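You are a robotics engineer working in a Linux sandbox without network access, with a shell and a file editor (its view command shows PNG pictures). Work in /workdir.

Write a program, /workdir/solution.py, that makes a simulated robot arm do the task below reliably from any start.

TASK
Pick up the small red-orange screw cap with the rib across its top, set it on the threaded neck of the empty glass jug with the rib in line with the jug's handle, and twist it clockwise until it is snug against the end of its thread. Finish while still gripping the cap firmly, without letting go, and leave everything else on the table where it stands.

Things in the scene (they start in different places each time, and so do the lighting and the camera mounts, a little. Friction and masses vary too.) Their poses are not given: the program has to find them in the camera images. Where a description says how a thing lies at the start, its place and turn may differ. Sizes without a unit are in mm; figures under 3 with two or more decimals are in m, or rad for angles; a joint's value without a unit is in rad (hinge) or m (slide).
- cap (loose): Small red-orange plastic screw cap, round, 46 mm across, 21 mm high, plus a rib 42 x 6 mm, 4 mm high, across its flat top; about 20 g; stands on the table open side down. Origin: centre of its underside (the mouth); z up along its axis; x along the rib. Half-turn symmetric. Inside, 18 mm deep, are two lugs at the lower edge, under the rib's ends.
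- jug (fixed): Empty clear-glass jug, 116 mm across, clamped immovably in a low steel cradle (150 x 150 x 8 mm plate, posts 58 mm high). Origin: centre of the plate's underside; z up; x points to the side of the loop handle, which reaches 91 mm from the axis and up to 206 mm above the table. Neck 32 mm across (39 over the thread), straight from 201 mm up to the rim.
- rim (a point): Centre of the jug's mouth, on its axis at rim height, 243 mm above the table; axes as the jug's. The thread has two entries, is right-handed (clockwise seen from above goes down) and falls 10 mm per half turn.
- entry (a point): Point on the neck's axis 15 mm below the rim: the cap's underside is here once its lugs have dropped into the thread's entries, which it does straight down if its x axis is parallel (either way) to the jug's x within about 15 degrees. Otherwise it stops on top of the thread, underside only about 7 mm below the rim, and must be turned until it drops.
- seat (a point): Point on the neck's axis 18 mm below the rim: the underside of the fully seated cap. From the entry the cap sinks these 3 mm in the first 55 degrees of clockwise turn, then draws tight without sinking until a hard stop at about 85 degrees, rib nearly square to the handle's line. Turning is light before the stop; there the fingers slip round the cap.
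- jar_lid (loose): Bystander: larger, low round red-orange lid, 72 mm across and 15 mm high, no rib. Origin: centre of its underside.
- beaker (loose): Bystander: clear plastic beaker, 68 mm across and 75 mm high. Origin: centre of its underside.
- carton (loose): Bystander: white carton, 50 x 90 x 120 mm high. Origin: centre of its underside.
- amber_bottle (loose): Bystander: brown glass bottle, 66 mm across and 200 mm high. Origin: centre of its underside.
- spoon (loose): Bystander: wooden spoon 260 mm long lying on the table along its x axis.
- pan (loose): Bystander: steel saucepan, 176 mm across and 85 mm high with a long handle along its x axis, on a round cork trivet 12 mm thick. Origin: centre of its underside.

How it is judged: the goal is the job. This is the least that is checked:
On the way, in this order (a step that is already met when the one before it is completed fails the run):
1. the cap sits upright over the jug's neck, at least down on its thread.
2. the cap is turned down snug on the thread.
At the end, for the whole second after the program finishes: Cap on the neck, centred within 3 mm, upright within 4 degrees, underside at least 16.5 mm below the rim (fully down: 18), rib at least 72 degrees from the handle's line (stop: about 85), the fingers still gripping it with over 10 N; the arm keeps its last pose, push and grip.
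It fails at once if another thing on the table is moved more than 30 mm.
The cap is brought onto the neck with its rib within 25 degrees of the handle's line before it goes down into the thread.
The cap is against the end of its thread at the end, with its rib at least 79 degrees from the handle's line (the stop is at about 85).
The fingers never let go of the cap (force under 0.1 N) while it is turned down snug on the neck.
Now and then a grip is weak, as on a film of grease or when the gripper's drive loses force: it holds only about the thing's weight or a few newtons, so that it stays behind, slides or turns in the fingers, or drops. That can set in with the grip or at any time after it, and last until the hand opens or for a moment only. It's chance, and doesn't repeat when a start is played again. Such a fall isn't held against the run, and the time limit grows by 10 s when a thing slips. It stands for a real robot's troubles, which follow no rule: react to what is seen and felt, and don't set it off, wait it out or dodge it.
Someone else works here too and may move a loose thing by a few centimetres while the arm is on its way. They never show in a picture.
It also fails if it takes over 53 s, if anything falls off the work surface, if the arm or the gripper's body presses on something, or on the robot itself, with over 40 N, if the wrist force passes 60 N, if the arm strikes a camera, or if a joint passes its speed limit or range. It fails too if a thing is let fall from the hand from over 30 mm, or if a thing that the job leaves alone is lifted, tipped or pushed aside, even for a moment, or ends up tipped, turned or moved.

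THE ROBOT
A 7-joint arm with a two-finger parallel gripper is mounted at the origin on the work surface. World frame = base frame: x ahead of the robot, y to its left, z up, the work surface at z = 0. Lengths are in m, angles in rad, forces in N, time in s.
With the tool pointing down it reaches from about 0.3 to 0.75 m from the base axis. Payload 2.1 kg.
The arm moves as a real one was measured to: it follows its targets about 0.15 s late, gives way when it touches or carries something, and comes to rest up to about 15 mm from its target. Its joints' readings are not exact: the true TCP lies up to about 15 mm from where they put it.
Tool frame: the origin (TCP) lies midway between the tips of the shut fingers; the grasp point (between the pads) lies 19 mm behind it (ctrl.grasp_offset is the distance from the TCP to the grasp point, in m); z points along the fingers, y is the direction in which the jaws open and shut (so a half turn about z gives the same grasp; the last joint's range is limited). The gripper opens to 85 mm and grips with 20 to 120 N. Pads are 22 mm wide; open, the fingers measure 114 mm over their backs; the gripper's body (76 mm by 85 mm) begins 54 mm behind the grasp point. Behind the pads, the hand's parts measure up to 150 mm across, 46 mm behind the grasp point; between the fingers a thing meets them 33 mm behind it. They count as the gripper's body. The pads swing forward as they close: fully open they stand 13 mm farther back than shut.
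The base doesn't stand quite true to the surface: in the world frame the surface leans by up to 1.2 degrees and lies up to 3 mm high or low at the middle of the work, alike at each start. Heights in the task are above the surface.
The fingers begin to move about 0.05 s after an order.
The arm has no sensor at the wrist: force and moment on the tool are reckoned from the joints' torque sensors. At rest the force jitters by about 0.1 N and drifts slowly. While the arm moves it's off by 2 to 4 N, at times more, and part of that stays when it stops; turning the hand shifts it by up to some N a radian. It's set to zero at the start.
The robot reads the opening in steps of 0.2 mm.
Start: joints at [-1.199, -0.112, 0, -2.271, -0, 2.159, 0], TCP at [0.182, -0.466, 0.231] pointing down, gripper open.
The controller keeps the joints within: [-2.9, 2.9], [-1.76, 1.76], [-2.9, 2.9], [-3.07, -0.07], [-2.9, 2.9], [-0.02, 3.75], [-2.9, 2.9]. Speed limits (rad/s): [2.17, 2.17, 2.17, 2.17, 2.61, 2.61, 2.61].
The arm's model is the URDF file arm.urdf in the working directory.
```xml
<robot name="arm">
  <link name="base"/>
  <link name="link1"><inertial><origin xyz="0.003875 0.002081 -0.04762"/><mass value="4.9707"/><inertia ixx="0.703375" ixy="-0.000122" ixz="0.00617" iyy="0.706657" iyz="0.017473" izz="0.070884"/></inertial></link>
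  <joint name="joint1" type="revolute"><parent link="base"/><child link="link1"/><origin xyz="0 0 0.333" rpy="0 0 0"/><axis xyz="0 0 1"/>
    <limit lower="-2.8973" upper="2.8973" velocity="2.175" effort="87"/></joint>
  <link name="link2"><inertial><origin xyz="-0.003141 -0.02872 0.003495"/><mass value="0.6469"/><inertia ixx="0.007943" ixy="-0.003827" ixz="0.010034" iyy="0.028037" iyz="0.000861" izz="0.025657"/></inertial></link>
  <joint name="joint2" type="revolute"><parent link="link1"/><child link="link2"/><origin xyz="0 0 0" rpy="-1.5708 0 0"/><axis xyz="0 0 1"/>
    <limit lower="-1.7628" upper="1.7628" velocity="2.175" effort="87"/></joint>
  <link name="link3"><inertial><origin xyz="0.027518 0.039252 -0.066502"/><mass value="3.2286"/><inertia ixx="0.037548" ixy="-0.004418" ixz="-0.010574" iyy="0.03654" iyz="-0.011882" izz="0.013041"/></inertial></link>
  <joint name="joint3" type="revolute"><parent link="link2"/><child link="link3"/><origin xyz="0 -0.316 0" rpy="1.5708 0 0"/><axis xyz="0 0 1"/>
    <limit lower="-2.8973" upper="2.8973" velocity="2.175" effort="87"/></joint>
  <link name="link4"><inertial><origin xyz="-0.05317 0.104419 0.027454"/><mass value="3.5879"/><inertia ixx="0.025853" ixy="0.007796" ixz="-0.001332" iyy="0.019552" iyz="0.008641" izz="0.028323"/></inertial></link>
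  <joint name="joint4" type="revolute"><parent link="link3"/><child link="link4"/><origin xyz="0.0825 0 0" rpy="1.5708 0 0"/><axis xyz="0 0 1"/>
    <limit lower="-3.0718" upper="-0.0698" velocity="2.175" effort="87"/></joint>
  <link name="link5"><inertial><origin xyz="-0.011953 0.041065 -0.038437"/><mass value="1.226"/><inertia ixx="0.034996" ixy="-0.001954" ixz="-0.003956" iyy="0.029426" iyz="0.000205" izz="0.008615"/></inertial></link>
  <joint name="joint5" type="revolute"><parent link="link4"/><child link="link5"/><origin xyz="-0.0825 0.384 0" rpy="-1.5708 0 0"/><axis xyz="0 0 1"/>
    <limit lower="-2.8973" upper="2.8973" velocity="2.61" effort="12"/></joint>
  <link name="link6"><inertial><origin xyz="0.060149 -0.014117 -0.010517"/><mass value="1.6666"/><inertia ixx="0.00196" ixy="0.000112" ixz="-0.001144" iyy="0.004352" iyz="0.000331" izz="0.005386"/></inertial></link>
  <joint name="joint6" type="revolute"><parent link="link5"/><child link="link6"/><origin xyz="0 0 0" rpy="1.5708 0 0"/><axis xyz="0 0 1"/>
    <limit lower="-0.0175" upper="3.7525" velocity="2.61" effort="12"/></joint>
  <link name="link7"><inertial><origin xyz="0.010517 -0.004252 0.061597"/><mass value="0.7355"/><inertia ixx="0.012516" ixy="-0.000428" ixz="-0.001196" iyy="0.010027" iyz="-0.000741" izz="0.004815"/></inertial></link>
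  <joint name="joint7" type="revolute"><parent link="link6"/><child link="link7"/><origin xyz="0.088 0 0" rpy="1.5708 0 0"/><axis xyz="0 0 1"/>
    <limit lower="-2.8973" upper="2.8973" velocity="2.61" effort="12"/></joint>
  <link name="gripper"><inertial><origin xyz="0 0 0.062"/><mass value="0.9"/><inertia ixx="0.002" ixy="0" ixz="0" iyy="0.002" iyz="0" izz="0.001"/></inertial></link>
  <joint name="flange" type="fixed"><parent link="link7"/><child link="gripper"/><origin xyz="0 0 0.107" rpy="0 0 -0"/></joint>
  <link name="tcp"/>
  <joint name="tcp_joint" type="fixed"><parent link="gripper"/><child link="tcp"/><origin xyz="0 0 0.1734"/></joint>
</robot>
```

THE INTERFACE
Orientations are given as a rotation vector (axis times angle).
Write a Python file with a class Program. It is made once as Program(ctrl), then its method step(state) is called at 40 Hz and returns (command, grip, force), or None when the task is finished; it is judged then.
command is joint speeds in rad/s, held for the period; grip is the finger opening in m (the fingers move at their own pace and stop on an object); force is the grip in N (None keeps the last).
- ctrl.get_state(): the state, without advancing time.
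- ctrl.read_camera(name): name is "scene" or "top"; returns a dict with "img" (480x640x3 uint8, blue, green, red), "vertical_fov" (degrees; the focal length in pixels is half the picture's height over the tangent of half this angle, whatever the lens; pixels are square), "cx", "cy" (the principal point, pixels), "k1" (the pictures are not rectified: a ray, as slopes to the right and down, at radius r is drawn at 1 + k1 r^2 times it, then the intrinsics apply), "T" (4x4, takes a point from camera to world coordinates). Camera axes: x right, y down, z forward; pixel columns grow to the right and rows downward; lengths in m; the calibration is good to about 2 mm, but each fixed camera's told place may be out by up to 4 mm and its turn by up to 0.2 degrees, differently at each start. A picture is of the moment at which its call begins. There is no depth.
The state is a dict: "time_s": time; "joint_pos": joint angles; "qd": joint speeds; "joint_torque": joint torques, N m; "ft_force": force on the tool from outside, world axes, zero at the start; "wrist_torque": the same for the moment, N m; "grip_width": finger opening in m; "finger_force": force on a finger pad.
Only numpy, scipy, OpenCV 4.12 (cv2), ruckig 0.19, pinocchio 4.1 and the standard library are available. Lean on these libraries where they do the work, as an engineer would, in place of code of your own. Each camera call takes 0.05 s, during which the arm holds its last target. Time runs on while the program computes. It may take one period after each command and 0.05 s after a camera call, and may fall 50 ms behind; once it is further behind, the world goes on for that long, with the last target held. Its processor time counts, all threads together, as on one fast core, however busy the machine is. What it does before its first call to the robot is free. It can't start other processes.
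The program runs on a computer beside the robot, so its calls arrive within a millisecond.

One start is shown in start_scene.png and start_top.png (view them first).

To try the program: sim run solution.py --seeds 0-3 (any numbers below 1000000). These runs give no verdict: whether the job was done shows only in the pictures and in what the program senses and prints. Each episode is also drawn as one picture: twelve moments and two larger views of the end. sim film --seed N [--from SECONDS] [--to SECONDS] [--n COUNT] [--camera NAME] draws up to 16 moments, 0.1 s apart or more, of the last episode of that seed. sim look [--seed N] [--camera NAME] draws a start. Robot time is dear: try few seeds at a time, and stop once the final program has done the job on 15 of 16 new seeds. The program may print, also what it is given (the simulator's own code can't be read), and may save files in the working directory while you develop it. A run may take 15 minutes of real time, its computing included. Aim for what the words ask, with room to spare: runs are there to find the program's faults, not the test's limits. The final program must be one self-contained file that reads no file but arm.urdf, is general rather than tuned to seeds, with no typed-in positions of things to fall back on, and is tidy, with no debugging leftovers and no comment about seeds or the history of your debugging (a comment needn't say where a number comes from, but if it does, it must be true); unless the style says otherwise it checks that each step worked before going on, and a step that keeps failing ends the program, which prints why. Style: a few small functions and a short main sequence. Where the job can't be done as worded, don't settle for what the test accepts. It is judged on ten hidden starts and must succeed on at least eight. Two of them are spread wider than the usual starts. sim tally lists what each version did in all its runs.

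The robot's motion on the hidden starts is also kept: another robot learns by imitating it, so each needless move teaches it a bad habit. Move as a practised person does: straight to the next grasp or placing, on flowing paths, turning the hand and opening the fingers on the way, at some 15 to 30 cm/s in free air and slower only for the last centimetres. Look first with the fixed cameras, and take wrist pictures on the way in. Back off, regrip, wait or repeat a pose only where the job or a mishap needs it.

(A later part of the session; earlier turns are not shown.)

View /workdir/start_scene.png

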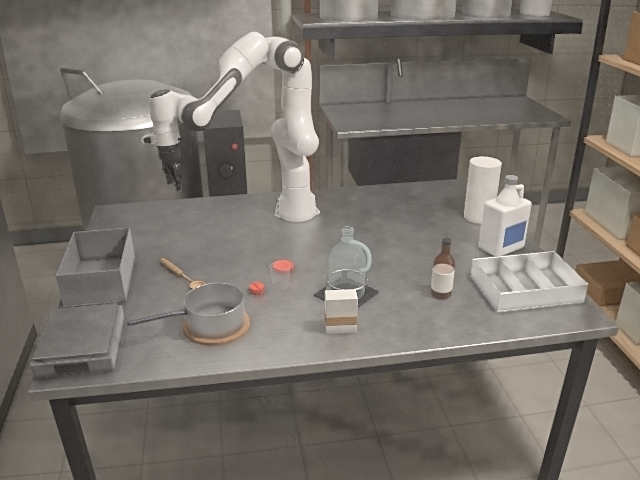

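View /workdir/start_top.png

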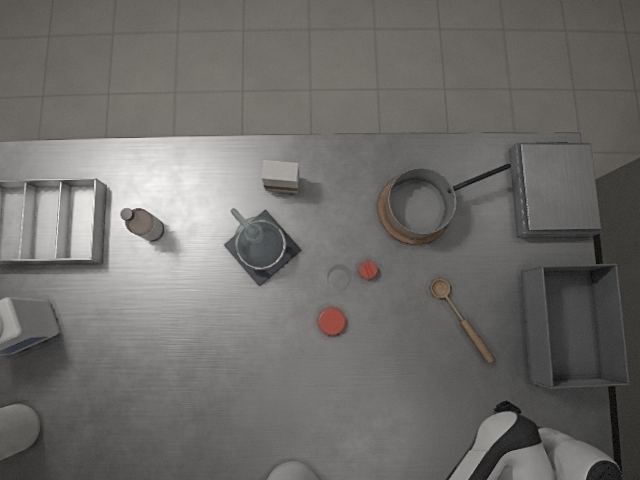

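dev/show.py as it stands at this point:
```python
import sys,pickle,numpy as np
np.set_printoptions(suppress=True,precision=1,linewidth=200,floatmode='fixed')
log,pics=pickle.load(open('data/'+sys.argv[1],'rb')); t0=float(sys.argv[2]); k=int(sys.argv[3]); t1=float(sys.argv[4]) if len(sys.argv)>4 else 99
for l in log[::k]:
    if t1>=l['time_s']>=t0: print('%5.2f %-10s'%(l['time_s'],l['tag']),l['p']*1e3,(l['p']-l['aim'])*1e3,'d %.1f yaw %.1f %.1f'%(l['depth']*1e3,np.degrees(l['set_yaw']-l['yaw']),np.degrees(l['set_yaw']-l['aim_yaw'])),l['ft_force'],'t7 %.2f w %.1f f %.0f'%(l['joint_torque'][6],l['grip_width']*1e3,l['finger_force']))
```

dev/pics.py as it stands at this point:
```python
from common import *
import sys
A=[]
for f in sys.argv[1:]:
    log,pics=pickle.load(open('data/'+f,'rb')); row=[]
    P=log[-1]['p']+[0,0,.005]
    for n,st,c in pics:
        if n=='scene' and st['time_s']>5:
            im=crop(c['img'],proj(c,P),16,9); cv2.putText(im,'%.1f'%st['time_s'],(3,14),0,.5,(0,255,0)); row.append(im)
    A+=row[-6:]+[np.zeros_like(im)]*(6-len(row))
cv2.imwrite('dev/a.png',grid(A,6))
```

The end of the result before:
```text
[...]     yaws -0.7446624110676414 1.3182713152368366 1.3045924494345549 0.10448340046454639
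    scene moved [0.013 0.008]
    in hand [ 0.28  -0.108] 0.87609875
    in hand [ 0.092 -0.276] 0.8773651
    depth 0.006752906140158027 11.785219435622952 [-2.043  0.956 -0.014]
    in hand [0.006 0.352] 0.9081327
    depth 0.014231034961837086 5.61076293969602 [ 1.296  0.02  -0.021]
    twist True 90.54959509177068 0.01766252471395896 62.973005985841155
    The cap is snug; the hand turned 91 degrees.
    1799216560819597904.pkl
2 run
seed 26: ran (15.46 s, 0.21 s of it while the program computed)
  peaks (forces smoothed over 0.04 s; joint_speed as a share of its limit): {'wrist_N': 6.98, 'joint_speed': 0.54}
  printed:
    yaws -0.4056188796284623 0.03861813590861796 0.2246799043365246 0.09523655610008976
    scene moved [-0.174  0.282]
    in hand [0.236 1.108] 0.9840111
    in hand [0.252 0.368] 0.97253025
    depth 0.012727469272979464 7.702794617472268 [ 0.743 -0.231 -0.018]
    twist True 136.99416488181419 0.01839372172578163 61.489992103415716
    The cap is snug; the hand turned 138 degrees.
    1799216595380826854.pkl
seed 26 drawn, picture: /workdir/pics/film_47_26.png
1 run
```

```bash
cd /workdir; python3 dev/show.py r_1799216558787136218.pkl 10.6 2 14.6; python3 dev/show.py r_1799216560819597904.pkl 19.6 2;  python3 dev/pics.py r_1799216560819597904.pkl r_1799216558787136218.pkl
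```

View /workdir/dev/a.png

```text
10.64 set_on.set_on.press.carry_until [513.7 107.7 237.7] [1.2 0.8 3.4] d 5.8 yaw 0.1 -0.0 [-0.7  0.1  1.5] t7 0.12 w 44.4 f 61
10.69 set_on.set_on.press.carry_until [513.8 107.8 236.7] [1.4 0.9 3.9] d 6.8 yaw 0.1 -0.0 [-1.6 -0.6  6.2] t7 0.21 w 44.4 f 62
10.74 set_on.set_on.press.carry_until [514.0 107.9 236.7] [1.6 1.0 5.4] d 6.7 yaw 0.1 -0.0 [-1.5 -0.4  5.5] t7 0.22 w 44.4 f 62
10.79 set_on.set_on.press.carry_until [514.1 108.0 236.7] [1.7 1.1 6.9] d 6.8 yaw 0.1 -0.0 [-2.0 -0.4  6.9] t7 0.17 w 44.4 f 62
10.84 set_on.set_on.press.carry_until [514.2 108.0 236.5] [1.8 1.1 8.2] d 6.9 yaw 0.1 -0.0 [-2.1 -0.3  8.6] t7 0.16 w 44.4 f 62
10.89 set_on.set_on.wiggle.carry_until [514.3 108.0 236.4] [1.8 1.1 8.8] d 7.1 yaw 0.1 -0.0 [-2.0 -0.5 10.1] t7 0.18 w 44.4 f 62
10.99 set_on.set_on.wiggle.carry_until [514.4 108.0 236.2] [2.2 1.2 8.3] d 7.3 yaw 0.1 -0.0 [-2.7 -0.5 12.6] t7 0.10 w 44.4 f 62
11.04 set_on.set_on.wiggle.carry_until [514.4 108.0 236.3] [3.0 1.2 7.5] d 7.2 yaw 0.1 -0.0 [-2.3 -0.3  8.7] t7 0.08 w 44.4 f 62
11.09 set_on.set_on.wiggle.carry_until [514.3 108.0 236.5] [3.7 1.2 6.3] d 7.0 yaw 0.1 -0.0 [-0.1  0.4  7.7] t7 0.09 w 44.4 f 62
11.14 set_on.set_on.wiggle.carry_until [514.0 108.0 236.6] [4.3 1.2 5.2] d 6.8 yaw 0.1 -0.0 [0.9 0.3 5.7] t7 0.20 w 44.4 f 61
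11.19 set_on.set_on.wiggle.carry_until [513.4 107.9 236.8] [4.4 1.1 4.5] d 6.7 yaw 0.1 -0.0 [ 0.9 -0.4  5.0] t7 0.25 w 44.4 f 61
11.24 set_on.set_on.wiggle.carry_until [512.8 107.7 236.8] [4.0 0.9 4.4] d 6.7 yaw 0.1 -0.0 [ 1.1 -0.9  4.8] t7 0.26 w 44.4 f 61
11.29 set_on.set_on.wiggle.carry_until [512.3 107.7 236.8] [3.5 0.9 4.4] d 6.7 yaw 0.1 0.0 [1.8 0.2 4.9] t7 0.31 w 44.4 f 61
11.34 set_on.set_on.wiggle.carry_until [512.2 107.7 236.8] [3.1 1.2 4.4] d 6.7 yaw 0.1 0.1 [1.2 0.3 4.5] t7 0.18 w 44.4 f 61
11.39 set_on.set_on.wiggle.carry_until [512.2 107.7 236.8] [2.4 2.0 4.4] d 6.7 yaw 0.1 0.2 [1.1 0.3 4.5] t7 0.18 w 44.4 f 61
11.44 set_on.set_on.wiggle.carry_until [512.2 107.7 236.8] [1.7 3.2 4.4] d 6.7 yaw 0.1 0.4 [1.2 0.3 4.7] t7 0.50 w 44.4 f 61
11.49 set_on.set_on.wiggle.carry_until [512.3 107.6 236.8] [0.9 4.1 4.4] d 6.7 yaw 0.1 0.5 [0.7 1.7 4.8] t7 0.49 w 44.4 f 61
11.54 set_on.set_on.wiggle.carry_until [512.3 107.5 236.8] [0.6 4.4 4.4] d 6.7 yaw 0.2 0.6 [1.0 1.7 4.3] t7 0.42 w 44.4 f 61
11.59 set_on.set_on.wiggle.carry_until [512.4 107.5 236.8] [0.7 4.3 4.4] d 6.7 yaw 0.3 0.6 [0.5 1.9 4.4] t7 0.56 w 44.4 f 61
11.64 set_on.set_on.wiggle.carry_until [512.5 107.5 236.8] [0.7 4.3 4.4] d 6.7 yaw 0.3 0.6 [1.2 1.7 4.4] t7 0.49 w 44.4 f 61
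11.69 set_on.set_on.wiggle.carry_until [512.5 107.5 236.8] [0.1 3.8 4.4] d 6.7 yaw 0.3 0.8 [1.2 1.6 4.6] t7 0.29 w 44.4 f 61
11.74 set_on.set_on.wiggle.carry_until [512.5 107.5 236.8] [-1.1  3.4  4.4] d 6.7 yaw 0.3 1.1 [1.2 1.6 4.4] t7 0.57 w 44.4 f 61
11.79 set_on.set_on.wiggle.carry_until [512.7 107.6 236.8] [-2.1  2.9  4.4] d 6.6 yaw 0.3 1.4 [-0.7  0.2  4.4] t7 0.82 w 44.4 f 61
11.84 set_on.set_on.wiggle.carry_until [513.4 107.7 236.8] [-2.3  2.5  4.3] d 6.7 yaw 0.6 1.6 [-0.5 -0.2  4.7] t7 0.72 w 44.4 f 62
11.89 set_on.set_on.wiggle.carry_until [514.4 107.9 236.7] [-1.5  2.5  4.3] d 6.7 yaw 0.9 1.7 [-3.2 -0.3  5.6] t7 0.80 w 44.4 f 62
11.94 set_on.set_on.wiggle.carry_until [514.6 108.0 236.5] [-1.4  2.5  4.1] d 6.9 yaw 1.1 1.7 [-3.6 -0.5  7.3] t7 0.75 w 44.4 f 62
11.99 set_on.set_on.wiggle.carry_until [514.6 108.0 236.6] [-1.3  2.4  4.1] d 6.9 yaw 1.2 1.7 [-3.9 -0.4  7.0] t7 0.74 w 44.4 f 62
12.04 set_on.set_on.wiggle.carry_until [514.6 108.0 236.5] [-1.0  1.8  4.1] d 6.9 yaw 1.2 1.7 [-3.9 -0.3  6.9] t7 0.54 w 44.4 f 62
12.09 set_on.set_on.wiggle.carry_until [514.6 108.0 236.5] [-0.7  0.6  4.1] d 6.9 yaw 1.2 1.7 [-3.8 -0.2  6.8] t7 0.62 w 44.4 f 62
12.14 set_on.set_on.wiggle.carry_until [514.5 108.1 236.5] [-0.4 -0.7  4.1] d 6.9 yaw 1.2 1.7 [-3.5 -2.0  6.9] t7 0.84 w 44.4 f 62
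12.19 set_on.set_on.wiggle.carry_until [514.5 108.3 236.5] [-0.2 -1.6  4.1] d 6.9 yaw 1.2 1.7 [-3.1 -3.2  6.8] t7 0.85 w 44.4 f 62
12.24 set_on.set_on.wiggle.carry_until [514.4 108.7 236.5] [ 0.0 -1.6  4.1] d 6.9 yaw 1.2 1.7 [-2.7 -3.3  6.6] t7 0.88 w 44.4 f 62
12.29 set_on.set_on.wiggle.carry_until [514.3 109.1 236.5] [-0.0 -1.3  4.1] d 7.0 yaw 1.3 1.7 [-2.1 -2.9  6.4] t7 0.86 w 44.4 f 62
12.34 set_on.set_on.wiggle.carry_until [514.3 109.3 236.5] [ 0.0 -1.0  4.1] d 6.9 yaw 1.3 1.7 [-2.2 -2.2  6.5] t7 0.87 w 44.4 f 62
12.39 set_on.set_on.wiggle.carry_until [514.3 109.3 236.5] [ 0.6 -0.8  4.1] d 6.9 yaw 1.3 1.6 [-2.0 -2.1  6.4] t7 0.68 w 44.4 f 62
12.44 set_on.set_on.wiggle.carry_until [514.3 109.3 236.5] [ 1.7 -0.7  4.1] d 6.9 yaw 1.3 1.2 [-2.1 -2.3  6.2] t7 0.27 w 44.4 f 62
12.49 set_on.set_on.wiggle.carry_until [514.2 109.4 236.5] [ 2.8 -0.5  4.1] d 6.9 yaw 1.3 0.7 [-0.7 -2.2  5.4] t7 -0.20 w 44.4 f 62
12.54 set_on.set_on.wiggle.carry_until [513.9 109.4 236.7] [ 3.6 -0.4  4.3] d 6.8 yaw 1.0 0.2 [ 0.9 -2.0  4.3] t7 -0.24 w 44.4 f 61
12.59 set_on.set_on.wiggle.carry_until [513.4 109.3 236.7] [ 4.1 -0.4  4.3] d 6.7 yaw 0.5 -0.1 [ 1.4 -2.4  4.2] t7 -0.16 w 44.4 f 61
12.64 set_on.set_on.wiggle.carry_until [513.0 109.2 236.7] [ 4.0 -0.4  4.3] d 6.8 yaw 0.1 -0.2 [ 1.2 -2.5  4.6] t7 -0.09 w 44.4 f 61
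12.69 set_on.set_on.wiggle.carry_until [512.5 109.1 236.6] [ 3.5 -0.5  4.2] d 6.8 yaw -0.2 -0.2 [ 1.4 -2.1  4.1] t7 -0.13 w 44.4 f 61
12.74 set_on.set_on.wiggle.carry_until [512.2 109.0 236.6] [ 3.2 -0.4  4.2] d 6.9 yaw -0.2 -0.2 [ 0.8 -2.8  3.7] t7 -0.10 w 44.4 f 61
12.79 set_on.set_on.wiggle.carry_until [512.2 109.0 236.5] [3.2 0.1 4.1] d 6.9 yaw -0.2 -0.4 [ 0.7 -2.8  3.4] t7 0.10 w 44.4 f 61
12.84 set_on.set_on.wiggle.carry_until [512.2 109.0 236.5] [3.2 1.0 4.1] d 6.9 yaw -0.2 -0.8 [ 0.8 -2.4  3.2] t7 -0.09 w 44.4 f 61
12.89 set_on.set_on.wiggle.carry_until [512.2 109.0 236.5] [3.2 1.9 4.1] d 6.9 yaw -0.3 -1.5 [ 1.2 -1.7  3.2] t7 -0.25 w 44.4 f 61
12.94 set_on.set_on.wiggle.carry_until [512.2 108.8 236.5] [3.2 2.7 4.1] d 7.0 yaw -0.9 -2.1 [ 0.8 -1.9  3.7] t7 -0.19 w 44.4 f 61
12.99 set_on.set_on.wiggle.carry_until [512.2 108.5 236.5] [3.3 3.3 4.1] d 7.0 yaw -1.6 -2.7 [ 0.3 -1.0  4.0] t7 -0.23 w 44.4 f 62
13.04 set_on.set_on.wiggle.carry_until [512.3 107.9 236.5] [3.3 3.6 4.1] d 7.0 yaw -2.3 -3.1 [1.1 0.1 3.2] t7 -0.15 w 44.4 f 61
13.09 set_on.set_on.wiggle.carry_until [512.3 107.8 236.6] [3.4 3.8 4.2] d 6.8 yaw -3.0 -3.2 [1.6 2.0 3.1] t7 -0.20 w 44.4 f 61
13.14 set_on.set_on.wiggle.carry_until [512.3 107.8 236.7] [3.4 3.9 4.3] d 6.8 yaw -3.3 -3.3 [0.8 1.5 3.5] t7 -0.11 w 44.4 f 61
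13.19 set_on.set_on.wiggle.carry_until [512.3 107.8 236.7] [3.3 3.9 4.3] d 6.8 yaw -3.4 -3.3 [0.6 1.2 3.8] t7 -0.13 w 44.4 f 61
13.24 set_on.set_on.wiggle.carry_until [512.3 107.8 236.7] [2.7 4.1 4.3] d 6.8 yaw -3.4 -3.4 [0.7 1.3 3.8] t7 -0.04 w 44.4 f 61
13.29 set_on.set_on.wiggle.carry_until [512.3 107.8 236.7] [1.5 4.3 4.3] d 6.7 yaw -3.4 -3.8 [0.7 1.2 3.8] t7 -0.17 w 44.4 f 61
13.34 set_on.set_on.wiggle.carry_until [512.4 107.8 236.8] [0.2 4.4 4.4] d 6.7 yaw -3.5 -4.3 [0.3 1.4 3.5] t7 -0.29 w 44.4 f 61
13.39 set_on.set_on.wiggle.carry_until [512.7 107.8 236.8] [-0.8  4.6  4.4] d 6.7 yaw -4.0 -4.8 [-1.4  1.4  4.5] t7 -0.24 w 44.4 f 61
13.44 set_on.set_on.wiggle.carry_until [513.2 107.8 236.7] [-1.3  4.8  4.3] d 6.8 yaw -4.6 -5.1 [-3.0  1.8  5.1] t7 -0.17 w 44.4 f 62
13.49 set_on.set_on.wiggle.carry_until [513.6 108.0 236.7] [-1.1  5.1  4.2] d 6.8 yaw -5.1 -5.1 [-3.5  2.1  4.2] t7 -0.21 w 44.4 f 62
13.54 set_on.set_on.wiggle.carry_until [513.9 108.1 236.7] [-0.9  5.2  4.2] d 6.8 yaw -5.3 -5.1 [-3.0  2.2  3.4] t7 -0.19 w 44.4 f 62
13.59 set_on.set_on.wiggle.carry_until [513.9 108.1 236.7] [-1.2  4.9  4.2] d 6.8 yaw -5.4 -5.1 [-2.7  2.1  3.6] t7 -0.16 w 44.4 f 62
13.64 set_on.set_on.wiggle.carry_until [513.9 108.1 236.7] [-1.5  4.0  4.3] d 6.8 yaw -5.3 -4.8 [-2.5  1.9  3.6] t7 0.06 w 44.4 f 62
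13.69 set_on.set_on.wiggle.carry_until [513.9 108.1 236.7] [-1.9  2.5  4.3] d 6.8 yaw -5.3 -4.5 [-3.4  1.4  3.1] t7 0.70 w 44.4 f 61
13.74 set_on.set_on.wiggle.carry_until [514.1 108.3 236.7] [-2.1  1.1  4.3] d 6.8 yaw -5.2 -4.2 [-3.2  0.4  3.6] t7 0.83 w 44.4 f 62
13.79 set_on.set_on.wiggle.carry_until [514.6 108.7 236.8] [-2.0  0.4  4.3] d 6.7 yaw -4.9 -3.9 [-1.9 -1.3  3.8] t7 0.84 w 44.4 f 61
13.84 set_on.set_on.wiggle.carry_until [515.0 108.9 236.7] [-1.8  0.2  4.2] d 6.8 yaw -4.6 -3.8 [-5.1 -3.1  7.0] t7 0.90 w 44.4 f 62
13.89 set_on.set_on.wiggle.carry_until [515.0 108.9 236.6] [-1.8  0.2  4.1] d 6.9 yaw -4.3 -3.8 [-5.4 -3.5  6.4] t7 0.89 w 44.4 f 62
13.94 set_on.set_on.wiggle.carry_until [515.0 108.8 236.6] [-1.8  0.1  4.2] d 6.9 yaw -4.2 -3.8 [-5.6 -3.0  6.2] t7 0.84 w 44.4 f 62
13.99 set_on.set_on.wiggle.carry_until [515.0 108.9 236.6] [-1.3 -0.2  4.1] d 6.9 yaw -4.2 -3.6 [-5.5 -2.9  6.2] t7 0.63 w 44.4 f 62
14.04 set_on.set_on.wiggle.carry_until [515.0 108.9 236.6] [-0.5 -0.6  4.1] d 6.9 yaw -4.2 -3.2 [-5.5 -3.0  6.1] t7 0.87 w 44.4 f 62
14.09 set_on.set_on.wiggle.carry_until [515.0 108.9 236.5] [ 0.1 -0.9  4.1] d 6.9 yaw -4.1 -2.4 [-5.3 -3.7  6.3] t7 0.96 w 44.4 f 62
14.14 set_on.set_on.wiggle.carry_until [514.9 108.9 236.5] [ 0.7 -1.3  4.1] d 6.9 yaw -3.6 -1.5 [-4.5 -3.9  6.1] t7 0.98 w 44.4 f 62
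14.19 set_on.set_on.wiggle.carry_until [514.7 108.9 236.6] [ 1.3 -1.7  4.1] d 6.9 yaw -2.7 -0.6 [-2.7 -3.6  5.4] t7 0.87 w 44.4 f 62
14.24 set_on.set_on.wiggle.carry_until [514.5 109.0 236.6] [ 1.8 -2.0  4.1] d 6.9 yaw -1.8 0.1 [-2.2 -2.8  4.1] t7 0.76 w 44.4 f 62
14.29 set_on.set_on.wiggle.carry_until [514.3 109.4 236.6] [ 2.3 -2.0  4.2] d 6.9 yaw -0.8 0.6 [-0.6 -2.0  3.1] t7 0.67 w 44.4 f 62
14.34 set_on.set_on.wiggle.carry_until [514.0 110.0 236.6] [ 2.6 -1.7  4.2] d 6.8 yaw -0.1 0.8 [ 0.4 -2.1  2.6] t7 0.64 w 44.4 f 61
14.39 set_on.set_on.wiggle.carry_until [513.8 110.7 236.7] [ 2.5 -1.1  4.2] d 6.8 yaw 0.3 0.8 [ 0.4 -1.4  4.1] t7 0.55 w 44.4 f 61
14.44 set_on.set_on.wiggle.carry_until [513.6 111.4 236.6] [ 2.3 -0.4  4.1] d 6.9 yaw 0.4 0.8 [ 0.9 -1.3  3.1] t7 0.63 w 44.4 f 61
14.49 set_on.set_on.wiggle.carry_until [513.0 111.6 236.0] [1.9 0.1 3.6] d 7.5 yaw 0.4 0.9 [ 0.8 -1.7  0.4] t7 0.71 w 44.4 f 61
14.54 set_on.set_on.wiggle.carry_until [512.2 111.5 235.1] [1.6 0.6 2.6] d 8.4 yaw 0.4 1.2 [ 0.2 -2.3 -0.1] t7 0.58 w 44.4 f 61
14.59 set_on.set_on.wiggle.carry_until [511.4 111.3 234.2] [1.4 1.0 1.8] d 9.3 yaw 0.4 1.8 [ 1.4 -2.1 -0.3] t7 0.90 w 44.4 f 61
19.61 screw_down.twist [458.8  15.5 227.0] [-0.1  0.4  5.3] d 17.7 yaw 71.1 74.6 [-1.8  1.8  5.7] t7 0.28 w 43.7 f 62
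19.66 screw_down.twist [458.8  15.5 227.0] [-0.1  0.4  5.3] d 17.7 yaw 73.0 75.6 [-0.9  1.2  5.5] t7 0.32 w 43.7 f 62
19.71 screw_down.twist [458.8  15.5 227.0] [-0.2  0.4  5.3] d 17.6 yaw 74.3 76.5 [-1.0  1.3  4.8] t7 0.34 w 43.7 f 62
19.76 screw_down.twist [458.8  15.5 227.0] [-0.2  0.4  5.3] d 17.7 yaw 75.3 77.2 [-1.1  1.5  5.0] t7 0.36 w 43.7 f 62
19.81 screw_down.twist [458.8  15.5 227.1] [-0.2  0.4  5.3] d 17.6 yaw 76.1 77.9 [-0.9  2.0  5.4] t7 0.39 w 43.7 f 62
19.86 screw_down.twist [458.8  15.5 227.0] [-0.2  0.4  5.3] d 17.7 yaw 76.8 78.6 [-0.8  1.6  4.9] t7 0.42 w 43.7 f 62
19.91 screw_down.twist [458.8  15.5 227.0] [-0.2  0.4  5.3] d 17.7 yaw 77.6 79.3 [-0.5  1.2  4.6] t7 0.48 w 43.7 f 62
19.96 screw_down.twist [458.8  15.5 227.0] [-0.2  0.4  5.3] d 17.7 yaw 78.3 80.0 [-1.5  0.8  4.4] t7 0.41 w 43.7 f 62
20.01 screw_down.twist [458.8  15.5 227.0] [-0.2  0.4  5.3] d 17.7 yaw 79.1 80.8 [-1.7  0.6  4.4] t7 0.41 w 43.7 f 62
20.06 screw_down.twist [458.8  15.5 227.0] [-0.2  0.4  5.3] d 17.7 yaw 79.8 81.5 [-0.3  1.1  4.8] t7 0.53 w 43.7 f 62
20.11 screw_down.twist [458.8  15.5 227.0] [-0.2  0.4  5.3] d 17.7 yaw 80.5 82.2 [-0.4  0.7  5.3] t7 0.50 w 43.7 f 62
20.16 screw_down.twist [458.8  15.5 227.0] [-0.2  0.4  5.3] d 17.7 yaw 81.3 82.9 [-1.1  0.1  5.4] t7 0.50 w 43.7 f 62
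20.21 screw_down.twist [458.8  15.5 227.0] [-0.2  0.4  5.3] d 17.7 yaw 82.0 83.6 [-0.8  1.3  4.9] t7 0.46 w 43.7 f 62
20.26 screw_down.twist [458.8  15.5 227.0] [-0.2  0.4  5.3] d 17.7 yaw 82.7 84.3 [-0.2  1.4  5.3] t7 0.56 w 43.7 f 62
20.31 screw_down.twist [458.8  15.5 227.0] [-0.2  0.4  5.3] d 17.7 yaw 83.4 85.1 [-0.9  1.5  5.3] t7 0.49 w 43.7 f 62
20.36 screw_down.twist [458.8  15.5 227.0] [-0.2  0.4  5.3] d 17.7 yaw 84.1 85.8 [-1.5  1.8  5.3] t7 0.48 w 43.7 f 62
20.41 screw_down.twist [458.8  15.5 227.0] [-0.2  0.4  5.3] d 17.6 yaw 84.8 86.5 [-1.8  1.5  6.4] t7 0.41 w 43.7 f 62
20.46 screw_down.twist [458.8  15.5 227.0] [-0.2  0.4  5.3] d 17.6 yaw 85.6 87.2 [-1.6  1.9  6.4] t7 0.45 w 43.7 f 62
20.51 screw_down.twist [458.8  15.5 227.0] [-0.2  0.4  5.3] d 17.7 yaw 86.3 87.9 [-1.0  2.4  6.2] t7 0.48 w 43.7 f 62
20.56 screw_down.twist [458.8  15.5 227.0] [-0.2  0.4  5.3] d 17.7 yaw 87.0 88.6 [-1.4  2.0  6.5] t7 0.55 w 43.7 f 62
20.61 screw_down.twist [458.8  15.5 227.0] [-0.2  0.4  5.3] d 17.7 yaw 87.7 89.4 [-4.1  1.9  7.9] t7 0.51 w 43.7 f 62
20.66 screw_down.twist [458.8  15.6 227.0] [-0.2  0.5  5.3] d 17.7 yaw 88.3 90.1 [-5.7  1.5  9.8] t7 0.60 w 43.7 f 62
20.71 screw_down.twist [458.8  15.6 227.0] [-0.2  0.5  5.3] d 17.6 yaw 88.9 90.8 [-7.0  1.0 10.9] t7 0.72 w 43.7 f 62
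20.76 screw_down.twist [458.8  15.7 227.1] [-0.2  0.6  5.4] d 17.6 yaw 89.5 91.5 [-7.3  0.4 10.9] t7 0.83 w 43.7 f 62
20.81 screw_down.twist [458.8  15.7 227.1] [-0.2  0.6  5.3] d 17.6 yaw 89.9 92.2 [-6.8  0.6 10.4] t7 1.06 w 43.7 f 63
20.86 screw_down.twist [458.8  15.7 227.0] [-0.3  0.6  5.3] d 17.7 yaw 90.3 92.9 [-6.6  0.8 10.2] t7 1.21 w 43.7 f 63
20.91 screw_down.twist [458.8  15.7 227.0] [-0.3  0.6  5.3] d 17.7 yaw 90.8 92.9 [-7.4  0.4  9.8] t7 1.34 w 43.7 f 63
20.96 screw_down.twist [458.8  15.7 227.0] [-0.3  0.6  5.3] d 17.6 yaw 91.2 92.9 [-7.3  0.5  9.8] t7 1.47 w 43.7 f 63
21.01 screw_down.twist [458.8  15.7 227.0] [-0.3  0.6  5.3] d 17.7 yaw 91.2 92.9 [-7.1  0.3 10.1] t7 0.80 w 43.7 f 63
21.06 screw_down.twist [458.7  15.7 227.0] [-0.3  0.6  5.3] d 17.7 yaw 91.2 92.9 [-7.1  0.3 10.0] t7 0.74 w 43.7 f 63
21.11 screw_down.twist [458.8  15.7 227.0] [-0.3  0.6  5.3] d 17.7 yaw 91.2 92.9 [-7.0  0.4 10.0] t7 0.70 w 43.7 f 63
21.16 screw_down.twist [458.8  15.7 227.0] [-0.3  0.7  5.3] d 17.6 yaw 91.2 92.9 [-7.1  0.3 10.0] t7 0.67 w 43.7 f 63
```

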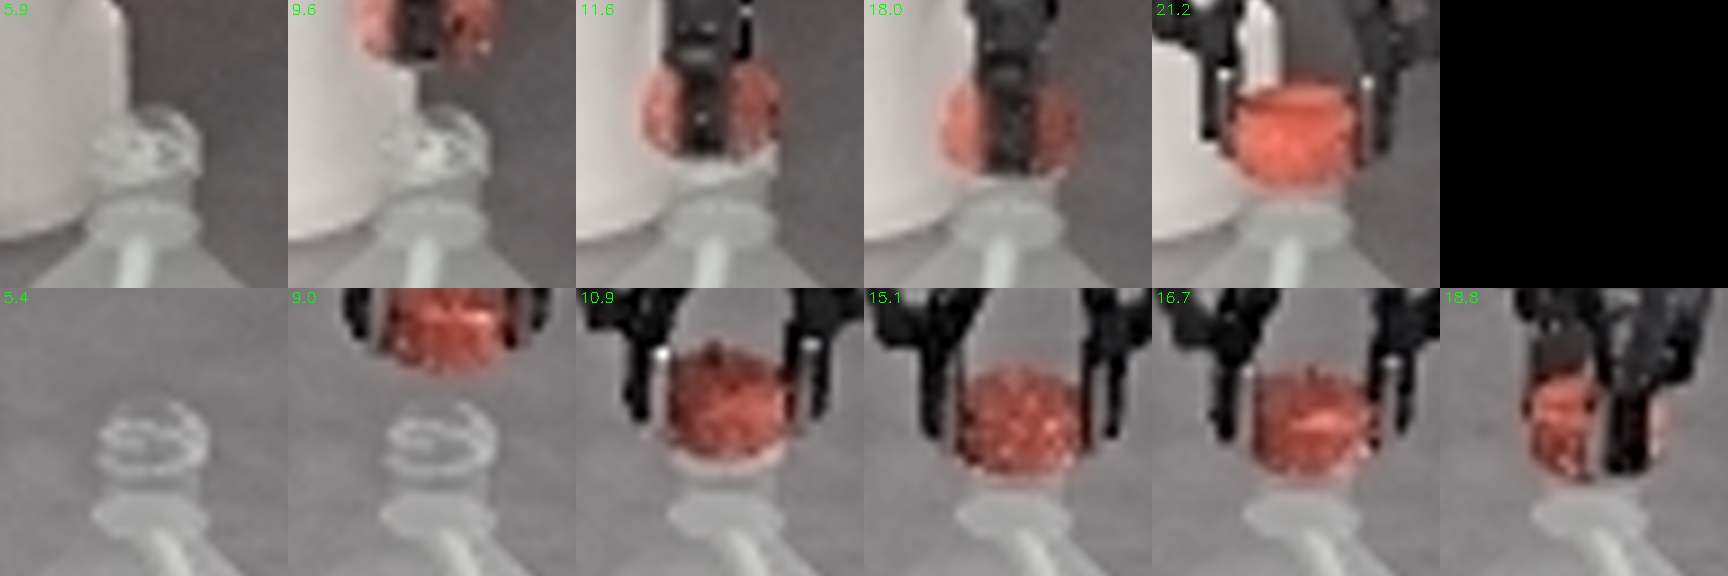

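```bash
cd /workdir; cat > dev/lag.py <<'E'
import pickle,glob,numpy as np
np.set_printoptions(suppress=True,precision=3,linewidth=220)
for f in sorted(glob.glob('data/r1/r_17992163*.pkl')+glob.glob('data/r_*.pkl')):
    log,_=pickle.load(open(f,'rb')); tw=np.array(['twist' in l['tag'] for l in log]); y=np.array([l['yaw'] for l in log]); a=np.array([l['aim_yaw'] for l in log]); lag=y-np.roll(a,4); T=np.array([l['joint_torque'][6] for l in log])
    for i in np.nonzero(tw&~np.roll(tw,1))[0]:
        j=i+np.argmin(np.r_[tw[i:],False]); L=lag[i:j]; print(f[-10:],j-i,'start',L[:20].max().round(3),'mid',L[20:-26].max(initial=0).round(3),'end',L[-24::3],'T',T[j-1]-np.median(T[max(i,j-60):j]))
E
python3 dev/lag.py
```

```text
810479.pkl 129 start 0.002 mid 0.009 end [0.007 0.012 0.018 0.026 0.034 0.042 0.045 0.039] T -0.3745451816508002
264853.pkl 133 start 0.004 mid 0.008 end [0.007 0.013 0.02  0.028 0.036 0.044 0.047 0.041] T -0.5819520077861453
099798.pkl 132 start 0.004 mid 0.009 end [0.007 0.012 0.02  0.028 0.037 0.045 0.048 0.042] T -0.5270794722423849
083249.pkl 131 start 0.004 mid 0.01 end [0.008 0.012 0.019 0.027 0.035 0.043 0.046 0.04 ] T -0.3936062711349986
592319.pkl 129 start 0.002 mid 0.004 end [0.006 0.012 0.019 0.027 0.035 0.043 0.046 0.04 ] T -0.3990744168783272
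947198.pkl 126 start 0.003 mid 0.003 end [0.003 0.007 0.018 0.033 0.049 0.063 0.074 0.074] T 0.2025988276139466
195175.pkl 118 start 0.001 mid 0.004 end [0.003 0.01  0.018 0.026 0.034 0.042 0.045 0.039] T -0.2832834115661235
379936.pkl 131 start 0.003 mid 0.008 end [0.006 0.012 0.019 0.027 0.035 0.042 0.046 0.04 ] T -0.4338242927514236
136218.pkl 18 start 0.022 mid 0.0 end [0.002 0.019 0.022 0.016 0.01  0.01 ] T 0.0012029722493466233
136218.pkl 79 start 0.004 mid 0.0 end [0.    0.    0.001 0.009 0.026 0.038 0.035 0.033] T -0.18243604567658928
597904.pkl 127 start 0.001 mid 0.006 end [0.004 0.006 0.009 0.015 0.023 0.031 0.03  0.03 ] T 0.15832924094733725
826854.pkl 203 start 0.004 mid 0.009 end [0.005 0.005 0.006 0.012 0.027 0.045 0.041 0.04 ] T -0.19542156899897045
```

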